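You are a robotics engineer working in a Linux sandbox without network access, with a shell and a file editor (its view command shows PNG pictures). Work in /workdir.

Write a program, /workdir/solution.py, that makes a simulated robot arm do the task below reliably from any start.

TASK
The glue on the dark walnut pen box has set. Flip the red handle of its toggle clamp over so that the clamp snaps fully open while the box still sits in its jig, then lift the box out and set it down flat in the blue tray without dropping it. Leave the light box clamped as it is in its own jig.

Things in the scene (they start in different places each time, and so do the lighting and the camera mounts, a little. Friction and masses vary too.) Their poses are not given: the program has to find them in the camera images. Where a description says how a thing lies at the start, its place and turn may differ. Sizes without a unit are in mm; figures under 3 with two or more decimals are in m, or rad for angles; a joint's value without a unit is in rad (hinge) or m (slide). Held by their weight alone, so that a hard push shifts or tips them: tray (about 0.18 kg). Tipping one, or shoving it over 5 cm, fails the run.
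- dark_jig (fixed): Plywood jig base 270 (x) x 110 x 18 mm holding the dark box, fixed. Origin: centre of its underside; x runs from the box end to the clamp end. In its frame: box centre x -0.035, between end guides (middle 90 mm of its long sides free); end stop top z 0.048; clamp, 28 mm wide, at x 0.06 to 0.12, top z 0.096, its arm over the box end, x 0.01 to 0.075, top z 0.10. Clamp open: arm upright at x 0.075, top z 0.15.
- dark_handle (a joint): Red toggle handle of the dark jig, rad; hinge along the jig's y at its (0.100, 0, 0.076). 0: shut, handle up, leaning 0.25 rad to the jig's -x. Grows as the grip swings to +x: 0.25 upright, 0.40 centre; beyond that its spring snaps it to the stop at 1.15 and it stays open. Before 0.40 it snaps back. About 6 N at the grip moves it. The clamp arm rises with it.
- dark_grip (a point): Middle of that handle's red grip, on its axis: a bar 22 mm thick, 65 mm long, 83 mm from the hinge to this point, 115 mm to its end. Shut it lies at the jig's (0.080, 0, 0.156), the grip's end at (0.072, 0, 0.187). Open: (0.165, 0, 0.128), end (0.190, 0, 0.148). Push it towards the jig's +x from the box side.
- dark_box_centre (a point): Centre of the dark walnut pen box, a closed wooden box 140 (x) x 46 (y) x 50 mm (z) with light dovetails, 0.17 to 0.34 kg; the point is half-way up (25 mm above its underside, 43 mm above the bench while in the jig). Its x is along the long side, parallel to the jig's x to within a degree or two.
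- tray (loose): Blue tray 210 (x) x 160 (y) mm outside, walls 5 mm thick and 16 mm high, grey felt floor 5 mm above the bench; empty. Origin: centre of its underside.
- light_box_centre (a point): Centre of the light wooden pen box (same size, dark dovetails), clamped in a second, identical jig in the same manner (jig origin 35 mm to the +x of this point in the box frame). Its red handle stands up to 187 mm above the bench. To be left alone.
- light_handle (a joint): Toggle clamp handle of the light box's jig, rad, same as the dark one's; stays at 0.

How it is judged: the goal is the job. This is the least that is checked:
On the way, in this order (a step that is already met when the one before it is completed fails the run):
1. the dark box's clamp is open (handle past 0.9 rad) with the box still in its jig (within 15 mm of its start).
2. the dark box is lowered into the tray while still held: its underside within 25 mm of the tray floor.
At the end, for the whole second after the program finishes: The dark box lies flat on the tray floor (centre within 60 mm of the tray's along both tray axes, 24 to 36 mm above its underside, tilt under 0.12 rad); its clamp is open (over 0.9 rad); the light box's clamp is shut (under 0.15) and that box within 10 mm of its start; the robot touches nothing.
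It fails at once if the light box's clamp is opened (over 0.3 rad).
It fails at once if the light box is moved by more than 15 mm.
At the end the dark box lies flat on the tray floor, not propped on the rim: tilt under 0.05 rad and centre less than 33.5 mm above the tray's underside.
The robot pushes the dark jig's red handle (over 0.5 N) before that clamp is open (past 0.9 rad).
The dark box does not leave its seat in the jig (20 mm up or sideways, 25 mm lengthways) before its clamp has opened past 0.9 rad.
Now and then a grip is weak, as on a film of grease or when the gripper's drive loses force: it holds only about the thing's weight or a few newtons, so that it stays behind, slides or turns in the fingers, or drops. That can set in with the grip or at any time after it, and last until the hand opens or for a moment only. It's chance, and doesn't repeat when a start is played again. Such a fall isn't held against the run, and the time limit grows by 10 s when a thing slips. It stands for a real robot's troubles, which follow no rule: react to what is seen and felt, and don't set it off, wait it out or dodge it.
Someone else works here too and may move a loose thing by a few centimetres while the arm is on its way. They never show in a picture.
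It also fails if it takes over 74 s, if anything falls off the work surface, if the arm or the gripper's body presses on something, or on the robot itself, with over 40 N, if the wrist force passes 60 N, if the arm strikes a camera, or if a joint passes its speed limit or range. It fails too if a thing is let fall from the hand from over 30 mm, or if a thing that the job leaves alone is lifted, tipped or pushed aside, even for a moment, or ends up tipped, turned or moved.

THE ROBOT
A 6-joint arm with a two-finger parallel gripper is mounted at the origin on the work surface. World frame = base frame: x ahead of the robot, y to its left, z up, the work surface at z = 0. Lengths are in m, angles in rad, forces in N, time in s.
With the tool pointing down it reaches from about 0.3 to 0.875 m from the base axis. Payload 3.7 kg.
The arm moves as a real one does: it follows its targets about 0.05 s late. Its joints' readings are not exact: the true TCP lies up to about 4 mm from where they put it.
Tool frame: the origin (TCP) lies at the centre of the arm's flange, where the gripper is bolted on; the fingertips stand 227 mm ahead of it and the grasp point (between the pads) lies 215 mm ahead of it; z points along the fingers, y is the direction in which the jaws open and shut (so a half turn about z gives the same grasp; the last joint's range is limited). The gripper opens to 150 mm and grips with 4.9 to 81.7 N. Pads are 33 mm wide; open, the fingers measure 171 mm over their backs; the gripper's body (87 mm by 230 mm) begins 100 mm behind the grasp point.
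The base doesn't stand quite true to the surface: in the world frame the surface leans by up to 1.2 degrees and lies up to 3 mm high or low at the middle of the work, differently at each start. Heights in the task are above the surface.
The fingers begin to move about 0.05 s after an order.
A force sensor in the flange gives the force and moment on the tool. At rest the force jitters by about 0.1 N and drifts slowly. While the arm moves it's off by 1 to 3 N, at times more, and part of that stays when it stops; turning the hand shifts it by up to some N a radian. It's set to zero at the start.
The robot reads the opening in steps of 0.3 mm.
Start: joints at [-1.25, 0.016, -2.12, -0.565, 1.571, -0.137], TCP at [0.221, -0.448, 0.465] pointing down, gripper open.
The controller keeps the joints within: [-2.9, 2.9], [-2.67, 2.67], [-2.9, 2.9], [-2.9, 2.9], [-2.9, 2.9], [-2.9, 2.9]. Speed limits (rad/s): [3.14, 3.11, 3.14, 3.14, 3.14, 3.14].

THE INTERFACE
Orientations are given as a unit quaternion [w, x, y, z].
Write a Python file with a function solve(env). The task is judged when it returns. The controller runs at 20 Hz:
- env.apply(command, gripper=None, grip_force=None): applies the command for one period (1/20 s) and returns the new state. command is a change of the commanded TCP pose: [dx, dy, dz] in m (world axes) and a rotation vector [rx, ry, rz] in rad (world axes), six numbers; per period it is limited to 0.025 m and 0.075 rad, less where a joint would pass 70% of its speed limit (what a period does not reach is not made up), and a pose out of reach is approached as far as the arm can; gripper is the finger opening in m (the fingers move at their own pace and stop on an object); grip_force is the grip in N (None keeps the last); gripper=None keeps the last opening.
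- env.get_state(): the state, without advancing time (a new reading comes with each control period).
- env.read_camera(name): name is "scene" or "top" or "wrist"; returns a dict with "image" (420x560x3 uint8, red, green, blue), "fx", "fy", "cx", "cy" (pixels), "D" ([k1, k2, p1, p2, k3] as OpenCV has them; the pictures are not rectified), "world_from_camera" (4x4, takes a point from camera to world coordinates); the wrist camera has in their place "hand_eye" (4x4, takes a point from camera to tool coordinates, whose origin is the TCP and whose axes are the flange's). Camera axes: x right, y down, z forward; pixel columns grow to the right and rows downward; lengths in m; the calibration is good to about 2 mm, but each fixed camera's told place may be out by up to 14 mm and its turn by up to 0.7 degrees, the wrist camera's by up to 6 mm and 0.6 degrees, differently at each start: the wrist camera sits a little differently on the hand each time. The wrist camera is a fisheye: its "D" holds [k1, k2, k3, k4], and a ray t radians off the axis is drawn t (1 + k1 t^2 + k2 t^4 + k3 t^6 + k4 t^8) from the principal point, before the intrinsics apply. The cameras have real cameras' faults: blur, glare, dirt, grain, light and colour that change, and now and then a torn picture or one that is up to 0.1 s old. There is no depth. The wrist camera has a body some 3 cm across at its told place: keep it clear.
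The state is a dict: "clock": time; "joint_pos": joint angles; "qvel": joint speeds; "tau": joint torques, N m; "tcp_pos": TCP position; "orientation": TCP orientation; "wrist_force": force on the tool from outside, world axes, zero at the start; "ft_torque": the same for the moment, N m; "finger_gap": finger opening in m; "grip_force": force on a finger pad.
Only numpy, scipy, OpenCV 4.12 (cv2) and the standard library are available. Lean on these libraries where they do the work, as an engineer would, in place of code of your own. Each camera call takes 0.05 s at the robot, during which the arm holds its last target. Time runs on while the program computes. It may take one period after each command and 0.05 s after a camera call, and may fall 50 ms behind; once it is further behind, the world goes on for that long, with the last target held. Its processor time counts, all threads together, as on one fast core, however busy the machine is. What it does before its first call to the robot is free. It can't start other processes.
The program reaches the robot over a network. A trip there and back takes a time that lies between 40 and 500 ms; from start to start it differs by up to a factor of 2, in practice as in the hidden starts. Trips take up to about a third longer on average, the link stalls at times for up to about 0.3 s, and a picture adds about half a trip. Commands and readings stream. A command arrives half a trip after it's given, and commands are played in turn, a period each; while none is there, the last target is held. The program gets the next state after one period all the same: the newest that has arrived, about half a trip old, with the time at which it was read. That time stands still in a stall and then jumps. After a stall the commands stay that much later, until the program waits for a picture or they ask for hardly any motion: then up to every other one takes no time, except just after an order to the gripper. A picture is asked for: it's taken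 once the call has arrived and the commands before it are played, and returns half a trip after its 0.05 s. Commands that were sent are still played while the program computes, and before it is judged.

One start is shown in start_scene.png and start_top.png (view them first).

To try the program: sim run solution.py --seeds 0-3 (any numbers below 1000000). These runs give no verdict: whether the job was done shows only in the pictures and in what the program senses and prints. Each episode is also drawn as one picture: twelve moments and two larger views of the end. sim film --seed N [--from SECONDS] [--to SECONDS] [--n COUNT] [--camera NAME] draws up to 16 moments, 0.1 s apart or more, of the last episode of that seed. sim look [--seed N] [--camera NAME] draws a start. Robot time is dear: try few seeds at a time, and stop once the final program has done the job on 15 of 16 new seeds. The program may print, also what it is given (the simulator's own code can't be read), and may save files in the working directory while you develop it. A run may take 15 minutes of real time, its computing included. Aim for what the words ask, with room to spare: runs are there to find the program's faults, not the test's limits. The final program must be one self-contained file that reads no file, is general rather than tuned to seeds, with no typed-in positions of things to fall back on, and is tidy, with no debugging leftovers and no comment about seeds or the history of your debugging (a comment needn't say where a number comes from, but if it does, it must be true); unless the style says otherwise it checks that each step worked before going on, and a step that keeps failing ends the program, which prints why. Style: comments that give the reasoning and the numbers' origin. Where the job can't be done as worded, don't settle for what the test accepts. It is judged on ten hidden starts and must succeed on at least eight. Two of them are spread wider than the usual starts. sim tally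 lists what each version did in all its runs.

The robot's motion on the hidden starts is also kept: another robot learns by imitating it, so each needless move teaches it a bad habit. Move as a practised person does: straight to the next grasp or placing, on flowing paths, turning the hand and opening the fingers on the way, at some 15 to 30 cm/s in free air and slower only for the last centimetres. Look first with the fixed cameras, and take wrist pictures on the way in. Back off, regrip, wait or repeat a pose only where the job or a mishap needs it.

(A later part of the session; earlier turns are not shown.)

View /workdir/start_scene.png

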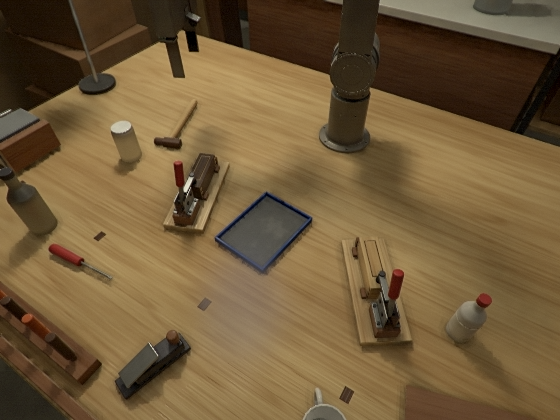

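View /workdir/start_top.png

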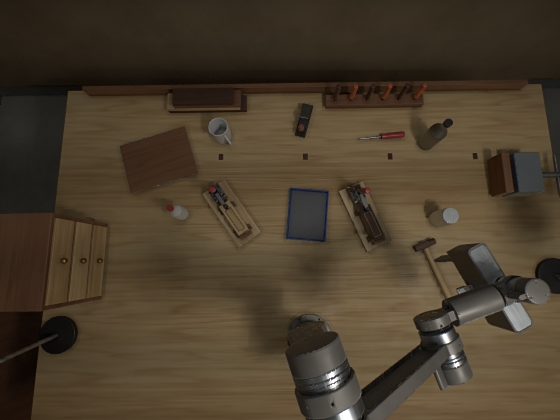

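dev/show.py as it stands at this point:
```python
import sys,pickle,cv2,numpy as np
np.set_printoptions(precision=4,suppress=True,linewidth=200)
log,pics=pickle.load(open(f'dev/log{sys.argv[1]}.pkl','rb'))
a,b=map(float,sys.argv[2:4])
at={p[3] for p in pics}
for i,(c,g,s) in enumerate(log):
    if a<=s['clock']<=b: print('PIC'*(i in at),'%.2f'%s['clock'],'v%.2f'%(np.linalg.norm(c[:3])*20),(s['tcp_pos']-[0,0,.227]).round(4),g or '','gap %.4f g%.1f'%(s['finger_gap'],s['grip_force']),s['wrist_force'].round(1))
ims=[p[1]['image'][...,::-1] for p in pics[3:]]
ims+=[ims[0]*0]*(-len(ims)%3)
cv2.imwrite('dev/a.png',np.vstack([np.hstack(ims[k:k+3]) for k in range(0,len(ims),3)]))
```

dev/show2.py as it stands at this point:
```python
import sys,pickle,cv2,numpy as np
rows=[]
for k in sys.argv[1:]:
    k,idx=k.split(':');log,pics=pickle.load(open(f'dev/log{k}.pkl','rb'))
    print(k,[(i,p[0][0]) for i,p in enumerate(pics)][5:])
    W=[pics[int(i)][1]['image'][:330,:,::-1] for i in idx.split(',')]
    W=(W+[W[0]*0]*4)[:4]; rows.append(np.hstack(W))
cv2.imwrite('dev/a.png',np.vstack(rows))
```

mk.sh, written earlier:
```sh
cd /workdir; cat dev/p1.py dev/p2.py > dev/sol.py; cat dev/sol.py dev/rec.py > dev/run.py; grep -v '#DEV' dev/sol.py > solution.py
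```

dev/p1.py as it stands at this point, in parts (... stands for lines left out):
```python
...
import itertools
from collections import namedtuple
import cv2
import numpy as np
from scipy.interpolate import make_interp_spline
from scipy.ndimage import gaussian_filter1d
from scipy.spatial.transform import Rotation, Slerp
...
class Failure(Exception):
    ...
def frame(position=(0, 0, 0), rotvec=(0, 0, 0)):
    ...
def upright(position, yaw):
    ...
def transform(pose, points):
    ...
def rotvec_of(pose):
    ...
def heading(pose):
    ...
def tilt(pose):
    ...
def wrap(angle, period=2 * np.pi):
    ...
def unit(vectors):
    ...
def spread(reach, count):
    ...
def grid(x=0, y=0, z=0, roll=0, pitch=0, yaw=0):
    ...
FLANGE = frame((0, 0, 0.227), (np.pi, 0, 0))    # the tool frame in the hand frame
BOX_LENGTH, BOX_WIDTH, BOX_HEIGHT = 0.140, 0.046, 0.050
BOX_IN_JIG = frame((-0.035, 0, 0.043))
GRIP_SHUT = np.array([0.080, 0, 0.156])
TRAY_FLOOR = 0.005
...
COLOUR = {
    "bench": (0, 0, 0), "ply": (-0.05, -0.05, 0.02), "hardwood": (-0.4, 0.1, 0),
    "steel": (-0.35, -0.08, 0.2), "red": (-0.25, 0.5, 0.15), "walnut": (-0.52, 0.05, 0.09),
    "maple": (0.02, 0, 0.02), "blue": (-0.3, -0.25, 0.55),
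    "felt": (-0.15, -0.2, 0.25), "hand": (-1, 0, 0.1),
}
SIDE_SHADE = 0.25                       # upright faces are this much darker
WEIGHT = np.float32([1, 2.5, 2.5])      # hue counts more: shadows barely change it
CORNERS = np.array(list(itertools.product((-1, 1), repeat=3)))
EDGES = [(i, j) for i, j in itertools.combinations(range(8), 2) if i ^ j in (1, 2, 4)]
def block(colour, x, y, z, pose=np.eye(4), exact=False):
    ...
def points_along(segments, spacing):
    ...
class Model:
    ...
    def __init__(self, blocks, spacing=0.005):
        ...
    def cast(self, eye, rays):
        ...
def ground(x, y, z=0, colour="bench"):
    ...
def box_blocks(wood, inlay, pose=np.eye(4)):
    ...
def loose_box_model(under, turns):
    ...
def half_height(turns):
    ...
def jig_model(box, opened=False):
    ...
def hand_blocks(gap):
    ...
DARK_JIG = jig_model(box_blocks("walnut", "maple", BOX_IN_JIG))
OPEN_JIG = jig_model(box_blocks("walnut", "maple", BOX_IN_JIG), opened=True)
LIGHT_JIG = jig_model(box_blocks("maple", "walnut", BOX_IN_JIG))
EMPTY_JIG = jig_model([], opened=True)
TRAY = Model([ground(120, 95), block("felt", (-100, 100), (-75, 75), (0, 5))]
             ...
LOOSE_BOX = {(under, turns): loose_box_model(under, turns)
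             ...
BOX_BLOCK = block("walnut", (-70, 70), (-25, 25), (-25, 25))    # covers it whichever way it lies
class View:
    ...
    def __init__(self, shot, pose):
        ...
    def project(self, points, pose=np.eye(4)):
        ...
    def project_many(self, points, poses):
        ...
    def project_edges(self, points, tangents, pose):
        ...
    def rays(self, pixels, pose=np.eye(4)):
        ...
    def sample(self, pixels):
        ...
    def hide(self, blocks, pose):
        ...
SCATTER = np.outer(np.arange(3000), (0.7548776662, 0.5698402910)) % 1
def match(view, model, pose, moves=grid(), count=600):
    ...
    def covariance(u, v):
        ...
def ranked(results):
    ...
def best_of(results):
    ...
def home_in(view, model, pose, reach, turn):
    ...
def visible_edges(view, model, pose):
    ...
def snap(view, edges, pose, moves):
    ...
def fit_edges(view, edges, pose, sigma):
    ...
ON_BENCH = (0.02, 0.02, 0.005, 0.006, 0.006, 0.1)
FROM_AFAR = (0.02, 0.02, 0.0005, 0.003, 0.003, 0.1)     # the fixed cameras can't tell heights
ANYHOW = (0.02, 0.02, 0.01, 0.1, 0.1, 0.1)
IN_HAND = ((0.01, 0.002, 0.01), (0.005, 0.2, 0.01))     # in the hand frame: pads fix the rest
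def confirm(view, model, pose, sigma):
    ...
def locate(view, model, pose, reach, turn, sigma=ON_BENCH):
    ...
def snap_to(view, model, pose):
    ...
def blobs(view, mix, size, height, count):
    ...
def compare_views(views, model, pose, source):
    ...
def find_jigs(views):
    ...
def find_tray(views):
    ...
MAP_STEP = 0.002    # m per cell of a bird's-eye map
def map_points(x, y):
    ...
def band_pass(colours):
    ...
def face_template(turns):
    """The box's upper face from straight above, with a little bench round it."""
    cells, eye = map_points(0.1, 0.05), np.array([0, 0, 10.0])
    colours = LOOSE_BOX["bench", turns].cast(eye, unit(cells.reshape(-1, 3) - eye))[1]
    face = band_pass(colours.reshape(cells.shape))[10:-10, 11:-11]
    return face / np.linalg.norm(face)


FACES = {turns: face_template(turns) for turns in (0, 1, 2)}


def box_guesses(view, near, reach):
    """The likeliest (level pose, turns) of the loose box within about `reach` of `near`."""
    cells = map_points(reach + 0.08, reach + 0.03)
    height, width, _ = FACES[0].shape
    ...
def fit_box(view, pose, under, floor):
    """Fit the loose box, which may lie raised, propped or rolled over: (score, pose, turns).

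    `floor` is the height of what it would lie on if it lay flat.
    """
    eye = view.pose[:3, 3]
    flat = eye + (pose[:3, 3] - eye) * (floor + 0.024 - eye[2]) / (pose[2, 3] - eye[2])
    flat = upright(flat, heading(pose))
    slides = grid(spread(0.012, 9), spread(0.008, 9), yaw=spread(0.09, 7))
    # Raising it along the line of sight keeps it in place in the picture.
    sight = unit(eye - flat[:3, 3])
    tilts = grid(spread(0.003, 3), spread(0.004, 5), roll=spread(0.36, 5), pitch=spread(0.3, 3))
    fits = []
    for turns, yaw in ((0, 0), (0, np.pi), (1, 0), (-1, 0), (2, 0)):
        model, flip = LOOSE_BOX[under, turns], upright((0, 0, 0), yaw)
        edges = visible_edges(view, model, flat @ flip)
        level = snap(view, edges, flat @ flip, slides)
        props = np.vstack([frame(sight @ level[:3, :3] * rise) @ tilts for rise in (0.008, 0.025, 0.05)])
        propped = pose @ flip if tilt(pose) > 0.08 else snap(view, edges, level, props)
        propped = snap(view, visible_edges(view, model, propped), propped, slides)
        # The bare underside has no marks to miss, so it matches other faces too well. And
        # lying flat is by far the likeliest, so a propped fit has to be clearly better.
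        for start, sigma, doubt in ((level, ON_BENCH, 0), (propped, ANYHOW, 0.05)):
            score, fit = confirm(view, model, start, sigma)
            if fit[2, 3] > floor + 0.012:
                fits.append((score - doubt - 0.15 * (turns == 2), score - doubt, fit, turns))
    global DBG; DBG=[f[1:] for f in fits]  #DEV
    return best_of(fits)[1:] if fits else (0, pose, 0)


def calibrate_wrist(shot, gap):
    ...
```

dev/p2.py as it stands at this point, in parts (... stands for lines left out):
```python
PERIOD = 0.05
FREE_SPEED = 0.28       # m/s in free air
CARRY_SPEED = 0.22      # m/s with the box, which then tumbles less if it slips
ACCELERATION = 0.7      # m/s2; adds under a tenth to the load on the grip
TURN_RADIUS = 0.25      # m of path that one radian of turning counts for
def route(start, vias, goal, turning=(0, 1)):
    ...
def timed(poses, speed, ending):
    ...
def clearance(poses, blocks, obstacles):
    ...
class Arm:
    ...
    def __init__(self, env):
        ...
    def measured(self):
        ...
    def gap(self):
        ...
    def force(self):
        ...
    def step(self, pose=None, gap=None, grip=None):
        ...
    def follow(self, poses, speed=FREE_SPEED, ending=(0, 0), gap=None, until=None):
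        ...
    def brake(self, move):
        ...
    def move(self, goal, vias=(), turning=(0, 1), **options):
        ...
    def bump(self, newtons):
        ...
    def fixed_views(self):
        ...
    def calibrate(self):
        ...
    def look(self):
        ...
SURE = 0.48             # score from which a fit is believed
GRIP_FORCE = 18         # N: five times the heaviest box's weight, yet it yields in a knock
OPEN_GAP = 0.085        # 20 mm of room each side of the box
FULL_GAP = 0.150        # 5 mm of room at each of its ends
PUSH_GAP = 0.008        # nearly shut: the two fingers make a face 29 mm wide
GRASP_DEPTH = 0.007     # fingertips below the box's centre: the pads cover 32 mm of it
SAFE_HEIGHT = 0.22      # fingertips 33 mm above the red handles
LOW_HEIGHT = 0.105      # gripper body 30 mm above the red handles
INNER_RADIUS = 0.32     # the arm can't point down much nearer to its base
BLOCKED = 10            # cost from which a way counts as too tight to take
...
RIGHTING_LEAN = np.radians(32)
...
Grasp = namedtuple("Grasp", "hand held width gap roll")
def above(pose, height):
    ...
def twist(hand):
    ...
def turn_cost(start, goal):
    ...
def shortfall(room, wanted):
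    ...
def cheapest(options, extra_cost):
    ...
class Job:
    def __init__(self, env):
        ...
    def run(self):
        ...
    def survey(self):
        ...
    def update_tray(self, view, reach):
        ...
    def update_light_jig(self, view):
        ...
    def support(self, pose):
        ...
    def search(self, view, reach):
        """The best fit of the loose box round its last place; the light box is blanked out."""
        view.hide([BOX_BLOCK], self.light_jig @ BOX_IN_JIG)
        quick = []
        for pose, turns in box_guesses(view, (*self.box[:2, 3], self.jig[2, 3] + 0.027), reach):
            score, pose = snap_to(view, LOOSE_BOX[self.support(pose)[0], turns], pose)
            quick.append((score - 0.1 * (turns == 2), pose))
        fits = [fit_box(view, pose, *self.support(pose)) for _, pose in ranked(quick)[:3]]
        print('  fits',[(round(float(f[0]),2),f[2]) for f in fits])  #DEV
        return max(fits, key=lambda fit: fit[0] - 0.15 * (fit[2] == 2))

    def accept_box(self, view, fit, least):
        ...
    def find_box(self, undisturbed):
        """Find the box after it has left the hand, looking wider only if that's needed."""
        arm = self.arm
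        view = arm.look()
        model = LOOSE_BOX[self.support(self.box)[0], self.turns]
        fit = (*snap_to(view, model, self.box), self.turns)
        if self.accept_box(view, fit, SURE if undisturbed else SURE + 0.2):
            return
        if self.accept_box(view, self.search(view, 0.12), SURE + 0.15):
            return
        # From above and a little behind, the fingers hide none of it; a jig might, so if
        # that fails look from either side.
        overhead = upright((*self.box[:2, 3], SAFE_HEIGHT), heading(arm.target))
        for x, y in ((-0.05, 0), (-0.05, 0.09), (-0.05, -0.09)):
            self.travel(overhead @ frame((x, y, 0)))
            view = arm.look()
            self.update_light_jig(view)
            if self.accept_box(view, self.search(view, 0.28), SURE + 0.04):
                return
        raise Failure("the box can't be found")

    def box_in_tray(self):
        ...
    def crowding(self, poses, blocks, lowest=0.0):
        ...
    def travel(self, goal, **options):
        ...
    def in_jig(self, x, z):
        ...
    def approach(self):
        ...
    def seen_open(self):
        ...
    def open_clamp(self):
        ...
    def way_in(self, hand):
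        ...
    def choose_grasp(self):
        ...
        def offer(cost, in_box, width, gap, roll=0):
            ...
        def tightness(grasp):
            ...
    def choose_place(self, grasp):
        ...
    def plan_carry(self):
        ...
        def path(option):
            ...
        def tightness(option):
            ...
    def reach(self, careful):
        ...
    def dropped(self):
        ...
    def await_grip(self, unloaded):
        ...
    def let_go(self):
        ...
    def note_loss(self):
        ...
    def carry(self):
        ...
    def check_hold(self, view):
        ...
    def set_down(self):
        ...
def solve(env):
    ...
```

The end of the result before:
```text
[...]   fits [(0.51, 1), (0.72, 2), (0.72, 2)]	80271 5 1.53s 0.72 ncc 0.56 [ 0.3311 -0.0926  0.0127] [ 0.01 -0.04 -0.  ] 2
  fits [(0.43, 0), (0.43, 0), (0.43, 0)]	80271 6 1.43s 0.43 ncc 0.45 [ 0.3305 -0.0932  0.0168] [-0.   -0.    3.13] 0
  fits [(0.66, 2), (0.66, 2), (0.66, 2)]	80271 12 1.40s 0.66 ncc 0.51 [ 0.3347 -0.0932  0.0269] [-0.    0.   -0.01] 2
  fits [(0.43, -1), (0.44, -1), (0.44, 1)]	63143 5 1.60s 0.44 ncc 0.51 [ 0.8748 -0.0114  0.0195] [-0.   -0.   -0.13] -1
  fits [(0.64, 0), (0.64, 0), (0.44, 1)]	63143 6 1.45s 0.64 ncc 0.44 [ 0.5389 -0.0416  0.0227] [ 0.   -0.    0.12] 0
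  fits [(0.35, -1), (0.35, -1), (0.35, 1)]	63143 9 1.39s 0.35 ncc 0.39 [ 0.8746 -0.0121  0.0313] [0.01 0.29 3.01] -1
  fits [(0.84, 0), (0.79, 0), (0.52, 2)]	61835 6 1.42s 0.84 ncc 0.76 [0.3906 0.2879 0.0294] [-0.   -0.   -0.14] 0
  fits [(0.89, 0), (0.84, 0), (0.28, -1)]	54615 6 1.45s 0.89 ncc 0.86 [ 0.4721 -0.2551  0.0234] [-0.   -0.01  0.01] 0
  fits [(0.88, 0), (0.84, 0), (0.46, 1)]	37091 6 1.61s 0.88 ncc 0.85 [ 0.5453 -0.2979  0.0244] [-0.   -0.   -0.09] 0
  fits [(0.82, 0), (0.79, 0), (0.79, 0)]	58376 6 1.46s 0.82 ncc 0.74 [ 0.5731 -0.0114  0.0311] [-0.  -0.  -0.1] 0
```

```bash
cd /workdir; python3 - <<'E'
s=open('dev/p1.py').read()
def rep(a,b):
    global s
    assert a in s,a
    s=s.replace(a,b)
rep('''        # The bare underside has no marks to miss, so it matches other faces too well. And
        # lying flat is by far the likeliest, so a propped fit has to be clearly better.
''','''        # Lying flat is by far the likeliest, so a propped fit has to be clearly better.
''')
rep('''fits.append((score - doubt - 0.15 * (turns == 2), score - doubt, fit, turns))
    global DBG; DBG=[f[1:] for f in fits]  #DEV
    return best_of(fits)[1:] if fits else (0, pose, 0)''','''fits.append((score - doubt - BARE_FACE * (turns == 2), fit, turns))
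    return best_of(fits or [(0, pose, 0)])''')
rep('''FACES = {turns''','''BARE_FACE = 0.1     # off the score of the underside, which has no marks to miss
FACES = {turns''')
open('dev/p1.py','w').write(s)
s=open('dev/p2.py').read()
rep("score - 0.1 * (turns == 2), pose","score - BARE_FACE * (turns == 2), pose")
rep("return max(fits, key=lambda fit: fit[0] - 0.15 * (fit[2] == 2))","return best_of(fits)")
rep("self.search(view, 0.28), SURE + 0.04)","self.search(view, 0.28), SURE)")
rep("self.search(view, 0.12), SURE + 0.15)","self.search(view, 0.12), SURE + 0.12)")
open('dev/p2.py','w').write(s)
E
sh dev/mk.sh; (cat dev/run.py; echo "FRACS=[-1,-1,.15,.3,.45,.6,.8]"; cat dev/inj.py) > dev/runi.py; sim run dev/runi.py --seeds 12-17 | grep -v -E "survey|^    (open|tray|jig|  fits|place)|drawn"
```

```text
seed 12: ran (37.64 s, 5.21 s of it while the program computed)
  peaks (forces smoothed over 0.04 s; joint_speed as a share of its limit): {'wrist_N': 20.98, 'joint_speed': 0.44}
  printed:
    grasp cost 0.127 (0.046, 0.085, 0) [ 0.     0.    -0.007]
    INJECT at 0.6
    carry [ 0.3246  0.125  -0.16  ]
    the box slipped out of the fingers
    box -0.08 [ 0.4633 -0.1446  0.0436] [0.     0.0001 0.0301] 0
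    box 0.63 [ 0.4236 -0.0492  0.0354] [ 0.3499  0.0063 -0.0372] -1
    the box doesn't lie lid up in the tray yet: picking it up again
    grasp cost 1.267 (0.05, 0.066, 0) [0.    0.    0.003]
    box 0.55 [ 0.4238 -0.0482  0.0304] [ 0.4004 -0.0287 -0.045 ] -1
    grasp cost 1.570 (0.05, 0.066, 0) [0.    0.    0.003]
    carry [0.21  0.105 0.   ]
    hold 0.66 [ 0.0007  0.0004 -0.0016] [-0.     -0.0366 -0.0038]
    touch False -0.0038524668289988406
    box 0.77 [ 0.5818 -0.2746  0.0338] [ 0.0007 -0.0013  0.0115] -1
    the box doesn't lie lid up in the tray yet: picking it up again
    grasp cost 0.157 (0.14, 0.15, -1) [ 0.     -0.0026 -0.0042]
    box 0.78 [ 0.5825 -0.2722  0.0362] [ 0.1568 -0.0116  0.0114] -1
    grasp cost 0.001 (0.14, 0.15, -1) [ 0.     -0.0026 -0.0042]
    carry [0.21  0.105 0.   ]
    hold 0.38 [-0.      0.0064 -0.0063] [-0.4822 -0.0004  0.    ]
    touch True 0.0028906180348032967
    box 0.17 [ 0.5832 -0.2721  0.0363] [ 0.0002  0.0003 -0.0177] -1
    box 0.75 [ 0.5827 -0.2985  0.0352] [ 0.0026 -0.002   0.0057] 0
    done: the box lies flat in the tray
    log 80271
seed 13: ran (39.8 s, 8.28 s of it while the program computed)
  peaks (forces smoothed over 0.04 s; joint_speed as a share of its limit): {'wrist_N': 13.53, 'joint_speed': 0.35}; upsets: ['tray was moved 32 mm at 11.6 s']
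  printed:
    grasp cost 0.110 (0.046, 0.085, 0) [ 0.     0.    -0.007]
    INJECT at 0.45
    carry [ 0.3448  0.125  -0.16  ]
    the box slipped out of the fingers
    box 0.32 [ 0.4814 -0.0154  0.0451] [ 0.0002 -0.0001 -0.0492] 0
    box 0.89 [ 0.438  -0.0142  0.0214] [-0.0011  0.0007 -0.0425] 1
    the box doesn't lie lid up in the tray yet: picking it up again
    grasp cost 0.213 (0.14, 0.15, 1) [-0.      0.0026 -0.0042]
    box 0.76 [ 0.4384 -0.0148  0.022 ] [-0.0008  0.0007 -0.0472] 1
    grasp cost 0.042 (0.14, 0.15, 1) [-0.      0.0026 -0.0042]
    carry [0.21  0.105 0.   ]
    the box slipped out of the fingers
    box 0.60 [ 0.4382 -0.0151  0.023 ] [-0.0099  0.0031 -0.0406] 1
    box 0.52 [0.5054 0.0666 0.0357] [-0.1331 -0.0377  2.6517] 1
    box 0.83 [ 0.4378 -0.0161  0.0239] [ 0.0003 -0.0004  3.1008] -1
    the box doesn't lie lid up in the tray yet: picking it up again
    grasp cost 0.051 (0.14, 0.15, -1) [ 0.     -0.0026 -0.0042]
    box 0.69 [ 0.4378 -0.0152  0.0225] [ 0.0011 -0.0002  3.1004] -1
    grasp cost 0.040 (0.14, 0.15, -1) [ 0.     -0.0026 -0.0042]
    carry [0.21  0.105 0.   ]
    hold 0.72 [ 0.0002 -0.0007  0.0005] [ 0.0037 -0.0047 -0.0047]
    touch True -0.0011614397752061634
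    box 0.40 [ 0.6331 -0.1555  0.0426] [-0.0012 -0.0002 -3.0203] -1
    box 0.80 [ 0.6208 -0.1481  0.0248] [-0.0063  0.0035  0.1163] 0
    done: the box lies flat in the tray
    log 63143
seed 14: ran (19.53 s, 1.68 s of it while the program computed)
  peaks (forces smoothed over 0.04 s; joint_speed as a share of its limit): {'wrist_N': 17.59, 'joint_speed': 0.36}
  printed:
    grasp cost 0.079 (0.046, 0.085, 0) [ 0.     0.    -0.007]
    INJECT at -1
    carry [ 0.2288  0.105  -0.0533]
    the box slipped out of the fingers
    box 0.74 [0.4878 0.0036 0.0418] [ 0.0018 -0.005  -0.1844] 0
    the box doesn't lie lid up in the tray yet: picking it up again
    grasp cost 0.082 (0.046, 0.085, 0) [ 0.     0.    -0.007]
    carry [ 0.2282  0.105  -0.0533]
    hold 0.83 [-0.0008  0.      0.0037] [ 0.0002  0.0174 -0.0015]
    touch True 0.00041031087242872355
    box 0.88 [ 0.5883 -0.2851  0.0319] [ 0.0008 -0.0045  0.1071] 0
    done: the box lies flat in the tray
    log 62307
seed 15: ran (28.97 s, 6.78 s of it while the program computed)
  peaks (forces smoothed over 0.04 s; joint_speed as a share of its limit): {'wrist_N': 11.93, 'joint_speed': 0.36}
  printed:
    grasp cost 0.006 (0.046, 0.085, 0) [ 0.     0.    -0.007]
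    INJECT at 0.8
    carry [0.21  0.105 0.   ]
    the box slipped out of the fingers
    box 0.13 [0.5911 0.0921 0.0484] [-0.0001 -0.0009  0.1402] 0
    box 0.57 [0.588  0.0517 0.0304] [-0.0581 -0.0051  0.1594] 1
    box 0.71 [0.5887 0.0529 0.0302] [0.0006 0.001  0.1592] 1
    the box doesn't lie lid up in the tray yet: picking it up again
    grasp cost 0.280 (0.14, 0.15, 1) [ 0.     -0.0026  0.0042]
    box 0.74 [0.5892 0.0514 0.0303] [-0.0007 -0.0001  0.1589] 1
    grasp cost 0.111 (0.14, 0.15, 1) [ 0.     -0.0026  0.0042]
    carry [0.21  0.105 0.   ]
    hold 0.45 [-0.0001 -0.0037 -0.0006] [-0.2483  0.0011  0.0017]
    touch False -0.004722278592217924
    box 0.46 [0.5953 0.097  0.0285] [ 0.001  -0.0001  0.1528] 1
    box 0.76 [0.5948 0.0991 0.0268] [ 0.0014 -0.0033  0.1453] 0
    done: the box lies flat in the tray
    log 24975
seed 16: ran (29.02 s, 4.94 s of it while the program computed)
  peaks (forces smoothed over 0.04 s; joint_speed as a share of its limit): {'wrist_N': 14.46, 'joint_speed': 0.35}; upsets: ['tray was moved 20 mm at 21.4 s']
  printed:
    grasp cost 0.094 (0.046, 0.085, 0) [ 0.     0.    -0.007]
    INJECT at 0.3
    carry [0.48 0.24 0.  ]
    the box slipped out of the fingers
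    box 0.13 [0.5578 0.0657 0.0497] [-0.      0.      0.0888] 0
    box 0.85 [0.5605 0.1819 0.0253] [ 0.0004 -0.0004  0.1525] -1
    the box doesn't lie lid up in the tray yet: picking it up again
    grasp cost 0.513 (0.14, 0.15, -1) [ 0.     -0.0026 -0.0042]
    box 0.74 [0.5608 0.1818 0.0231] [ 0.002  -0.0001  0.1496] -1
    grasp cost 0.403 (0.14, 0.15, -1) [ 0.     -0.0026 -0.0042]
    carry [ 0.816   0.24   -0.0267]
    hold 0.78 [-0.0002  0.0003  0.0019] [-0.0063 -0.0056  0.0039]
    touch True -0.0018815084225162898
    box 0.39 [ 0.653  -0.1849  0.0582] [0.0007 0.0006 0.0732] -1
    box 0.80 [ 0.6499 -0.2077  0.0334] [ 0.0004 -0.0027  0.0798] 0
    done: the box lies flat in the tray
    log 69708
seed 17: ran (19.9 s, 3.03 s of it while the program computed)
  peaks (forces smoothed over 0.04 s; joint_speed as a share of its limit): {'wrist_N': 9.87, 'joint_speed': 0.32}
  printed:
    grasp cost 0.005 (0.046, 0.085, 0) [ 0.     0.    -0.007]
    INJECT at 0.8
    carry [0.21  0.105 0.   ]
    the box slipped out of the fingers
    box 0.16 [0.4994 0.0171 0.0421] [-0.0003 -0.0003  0.1023] 0
    box 0.84 [ 0.4981 -0.0097  0.0285] [-0.0011 -0.0042  0.1017] 0
    the box doesn't lie lid up in the tray yet: picking it up again
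    grasp cost 0.024 (0.046, 0.085, 0) [ 0.     0.    -0.007]
    carry [0.21  0.105 0.   ]
    hold 0.78 [-0.0001 -0.      0.0044] [-0.0001  0.0329 -0.0037]
    touch True 0.0025269081565293255
    box 0.84 [0.5099 0.0073 0.0295] [-0.0004 -0.0045  0.0333] 0
    done: the box lies flat in the tray
    log 41317
6 run
```

```bash
cd /workdir; python3 dev/show.py 63143 17.5 22 | awk 'NR%2==0 || /0\.1[0-9]* gap/' | head -60; python3 dev/show2.py 63143:6,7,10,11 24975:7,8,9 80271:6,7,9,10
```

View /workdir/dev/a.png

```text
 17.55 v0.29 [ 0.4363 -0.0546  0.1717]  gap 0.1501 g0.0 [1.6 0.8 0.9]
 17.65 v0.31 [ 0.4352 -0.0769  0.1529]  gap 0.1501 g0.0 [0.5 0.9 1.1]
 17.75 v0.32 [ 0.4345 -0.0983  0.1329]  gap 0.1501 g0.0 [ 1.3 -1.7  2. ]
 17.85 v0.26 [ 0.4338 -0.1177  0.1093]  gap 0.1501 g0.0 [-0.6 -1.2  2.3]
 17.95 v0.19 [ 0.4335 -0.1322  0.0818]  gap 0.1501 g0.0 [-0.6 -2.5  0.4]
 18.05 v0.12 [ 0.433  -0.1339  0.055 ]  gap 0.1501 g0.0 [ 1.5 -1.8  1.5]
 18.15 v0.05 [ 0.432  -0.1326  0.0348]  gap 0.1501 g0.0 [ 1.3 -1.1  0.1]
 18.25 v0.02 [ 0.4322 -0.1325  0.024 ]  gap 0.1501 g0.0 [ 1.  -1.4 -0.4]
 18.35 v0.02 [ 0.4325 -0.1326  0.0205]  gap 0.1501 g0.0 [ 1.2  0.2 -0.1]
 18.45 v0.02 [ 0.4331 -0.1327  0.0205]  gap 0.1501 g0.0 [ 1.2 -0.7  0.6]
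 18.55 v0.02 [ 0.4331 -0.1327  0.0187]  gap 0.1501 g0.0 [ 1.3 -0.8  0.5]
 18.65 v0.02 [ 0.433  -0.1326  0.0159]  gap 0.1501 g0.0 [ 1.7 -0.9  0.7]
 18.75 v0.02 [ 0.4329 -0.1325  0.013 ]  gap 0.1501 g0.0 [ 1.4 -1.3  0.6]
 18.85 v0.02 [ 0.4329 -0.1325  0.0103]  gap 0.1501 g0.0 [ 1.5 -0.9  1.4]
 18.95 v0.02 [ 0.4329 -0.1325  0.0078]  gap 0.1501 g0.0 [ 1.5 -1.2  0.7]
 19.05 v0.02 [ 0.4329 -0.1325  0.0052]  gap 0.1501 g0.0 [ 1.6 -1.6  1. ]
 19.15 v0.02 [ 0.4329 -0.1325  0.0027]  gap 0.1501 g0.0 [ 1.4 -0.9  0.2]
 19.25 v0.02 [ 0.4329 -0.1325  0.0002]  gap 0.1501 g0.0 [ 0.9 -1.   0.7]
 19.35 v0.02 [ 0.4329 -0.1325 -0.0023]  gap 0.1501 g0.0 [ 1.5 -0.5  1.2]
 19.45 v0.02 [ 0.4329 -0.1325 -0.0047]  gap 0.1501 g0.0 [ 1.1 -0.7  1.2]
 19.55 v0.02 [ 0.4329 -0.1325 -0.0072]  gap 0.1501 g0.0 [ 1.3 -0.4  1. ]
 19.65 v0.02 [ 0.4329 -0.1325 -0.0097]  gap 0.1501 g0.0 [ 1.4 -0.8  0.8]
 19.75 v0.02 [ 0.4329 -0.1325 -0.0122]  gap 0.1501 g0.0 [ 1.2 -0.7  1. ]
 19.85 v0.00 [ 0.4329 -0.1325 -0.0147] 0.12400000000000001 gap 0.1501 g0.0 [ 0.9 -0.9  1.6]
 19.95 v0.00 [ 0.4328 -0.1325 -0.0165]  gap 0.1501 g0.0 [ 1.2 -0.8  1.1]
 20.05 v0.00 [ 0.4328 -0.1325 -0.0167]  gap 0.1403 g2.4 [ 4.8 -0.9 -0.9]
 20.15 v0.02 [ 0.4328 -0.1324 -0.0167]  gap 0.1400 g18.0 [ 0.8 -1.3  2.9]
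 20.25 v0.08 [ 0.4327 -0.1325 -0.0166]  gap 0.1400 g18.0 [ 0.9 -1.2 -2.1]
 20.35 v0.15 [ 0.4323 -0.1322 -0.0142]  gap 0.1400 g7.6 [ 2.3 -0.7 -1.3]
 20.45 v0.21 [ 0.432  -0.132  -0.0051]  gap 0.1400 g7.4 [ 2.4 -1.  -1.6]
 20.55 v0.20 [ 0.432  -0.1321  0.0118]  gap 0.1400 g7.4 [ 2.  -1.1 -2.2]
 20.65 v0.18 [ 0.4338 -0.133   0.0341]  gap 0.1278 g0.0 [ 1.4 -0.8 -0.3]
 20.75 v0.00 [ 0.4403 -0.1371  0.0552] 0.15 gap 0.1244 g0.0 [ 1.  -1.7  0.9]
 20.85 v0.00 [ 0.4479 -0.1416  0.0681]  gap 0.1241 g0.0 [ 2.5 -0.9  2.8]
 20.95 v0.00 [ 0.4479 -0.1417  0.0667]  gap 0.1336 g0.0 [ 1.6 -0.8  0.9]
 21.05 v0.00 [ 0.4466 -0.1411  0.0634]  gap 0.1470 g0.0 [ 0.7 -1.3  0.3]
 21.15 v0.05 [ 0.4465 -0.1413  0.0629]  gap 0.1498 g0.0 [ 1.4 -1.2  0.8]
 21.25 v0.11 [ 0.4464 -0.1415  0.0629]  gap 0.1501 g0.0 [ 1.6 -0.9  0.3]
 21.35 v0.18 [ 0.4463 -0.1415  0.068 ]  gap 0.1501 g0.0 [ 1.  -0.8 -1.4]
 21.45 v0.24 [ 0.4478 -0.1364  0.0819]  gap 0.1501 g0.0 [ 1.7 -1.4  0.5]
 21.51 v0.25 [ 0.4484 -0.1279  0.0887]  gap 0.1501 g0.0 [ 1.4 -1.5  0.2]
 21.51 v0.23 [ 0.4484 -0.1279  0.0887]  gap 0.1501 g0.0 [ 1.4 -1.5  0.2]
 21.51 v0.17 [ 0.4484 -0.1279  0.0887]  gap 0.1501 g0.0 [ 1.4 -1.5  0.2]
 21.85 v0.11 [ 0.4491 -0.0956  0.1031]  gap 0.1501 g0.0 [ 1.9 -0.1  0.6]
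 21.95 v0.05 [ 0.4504 -0.083   0.1088]  gap 0.1501 g0.0 [ 1.1 -0.1  1. ]
63143 [(5, 'w'), (6, 'w'), (7, 'w'), (8, 'w'), (9, 'w'), (10, 'w'), (11, 'w')]
24975 [(5, 'w'), (6, 'w'), (7, 'w'), (8, 'w'), (9, 'w'), (10, 'w')]
80271 [(5, 'w'), (6, 'w'), (7, 'w'), (8, 'w'), (9, 'w'), (10, 'w'), (11, 'w')]
```

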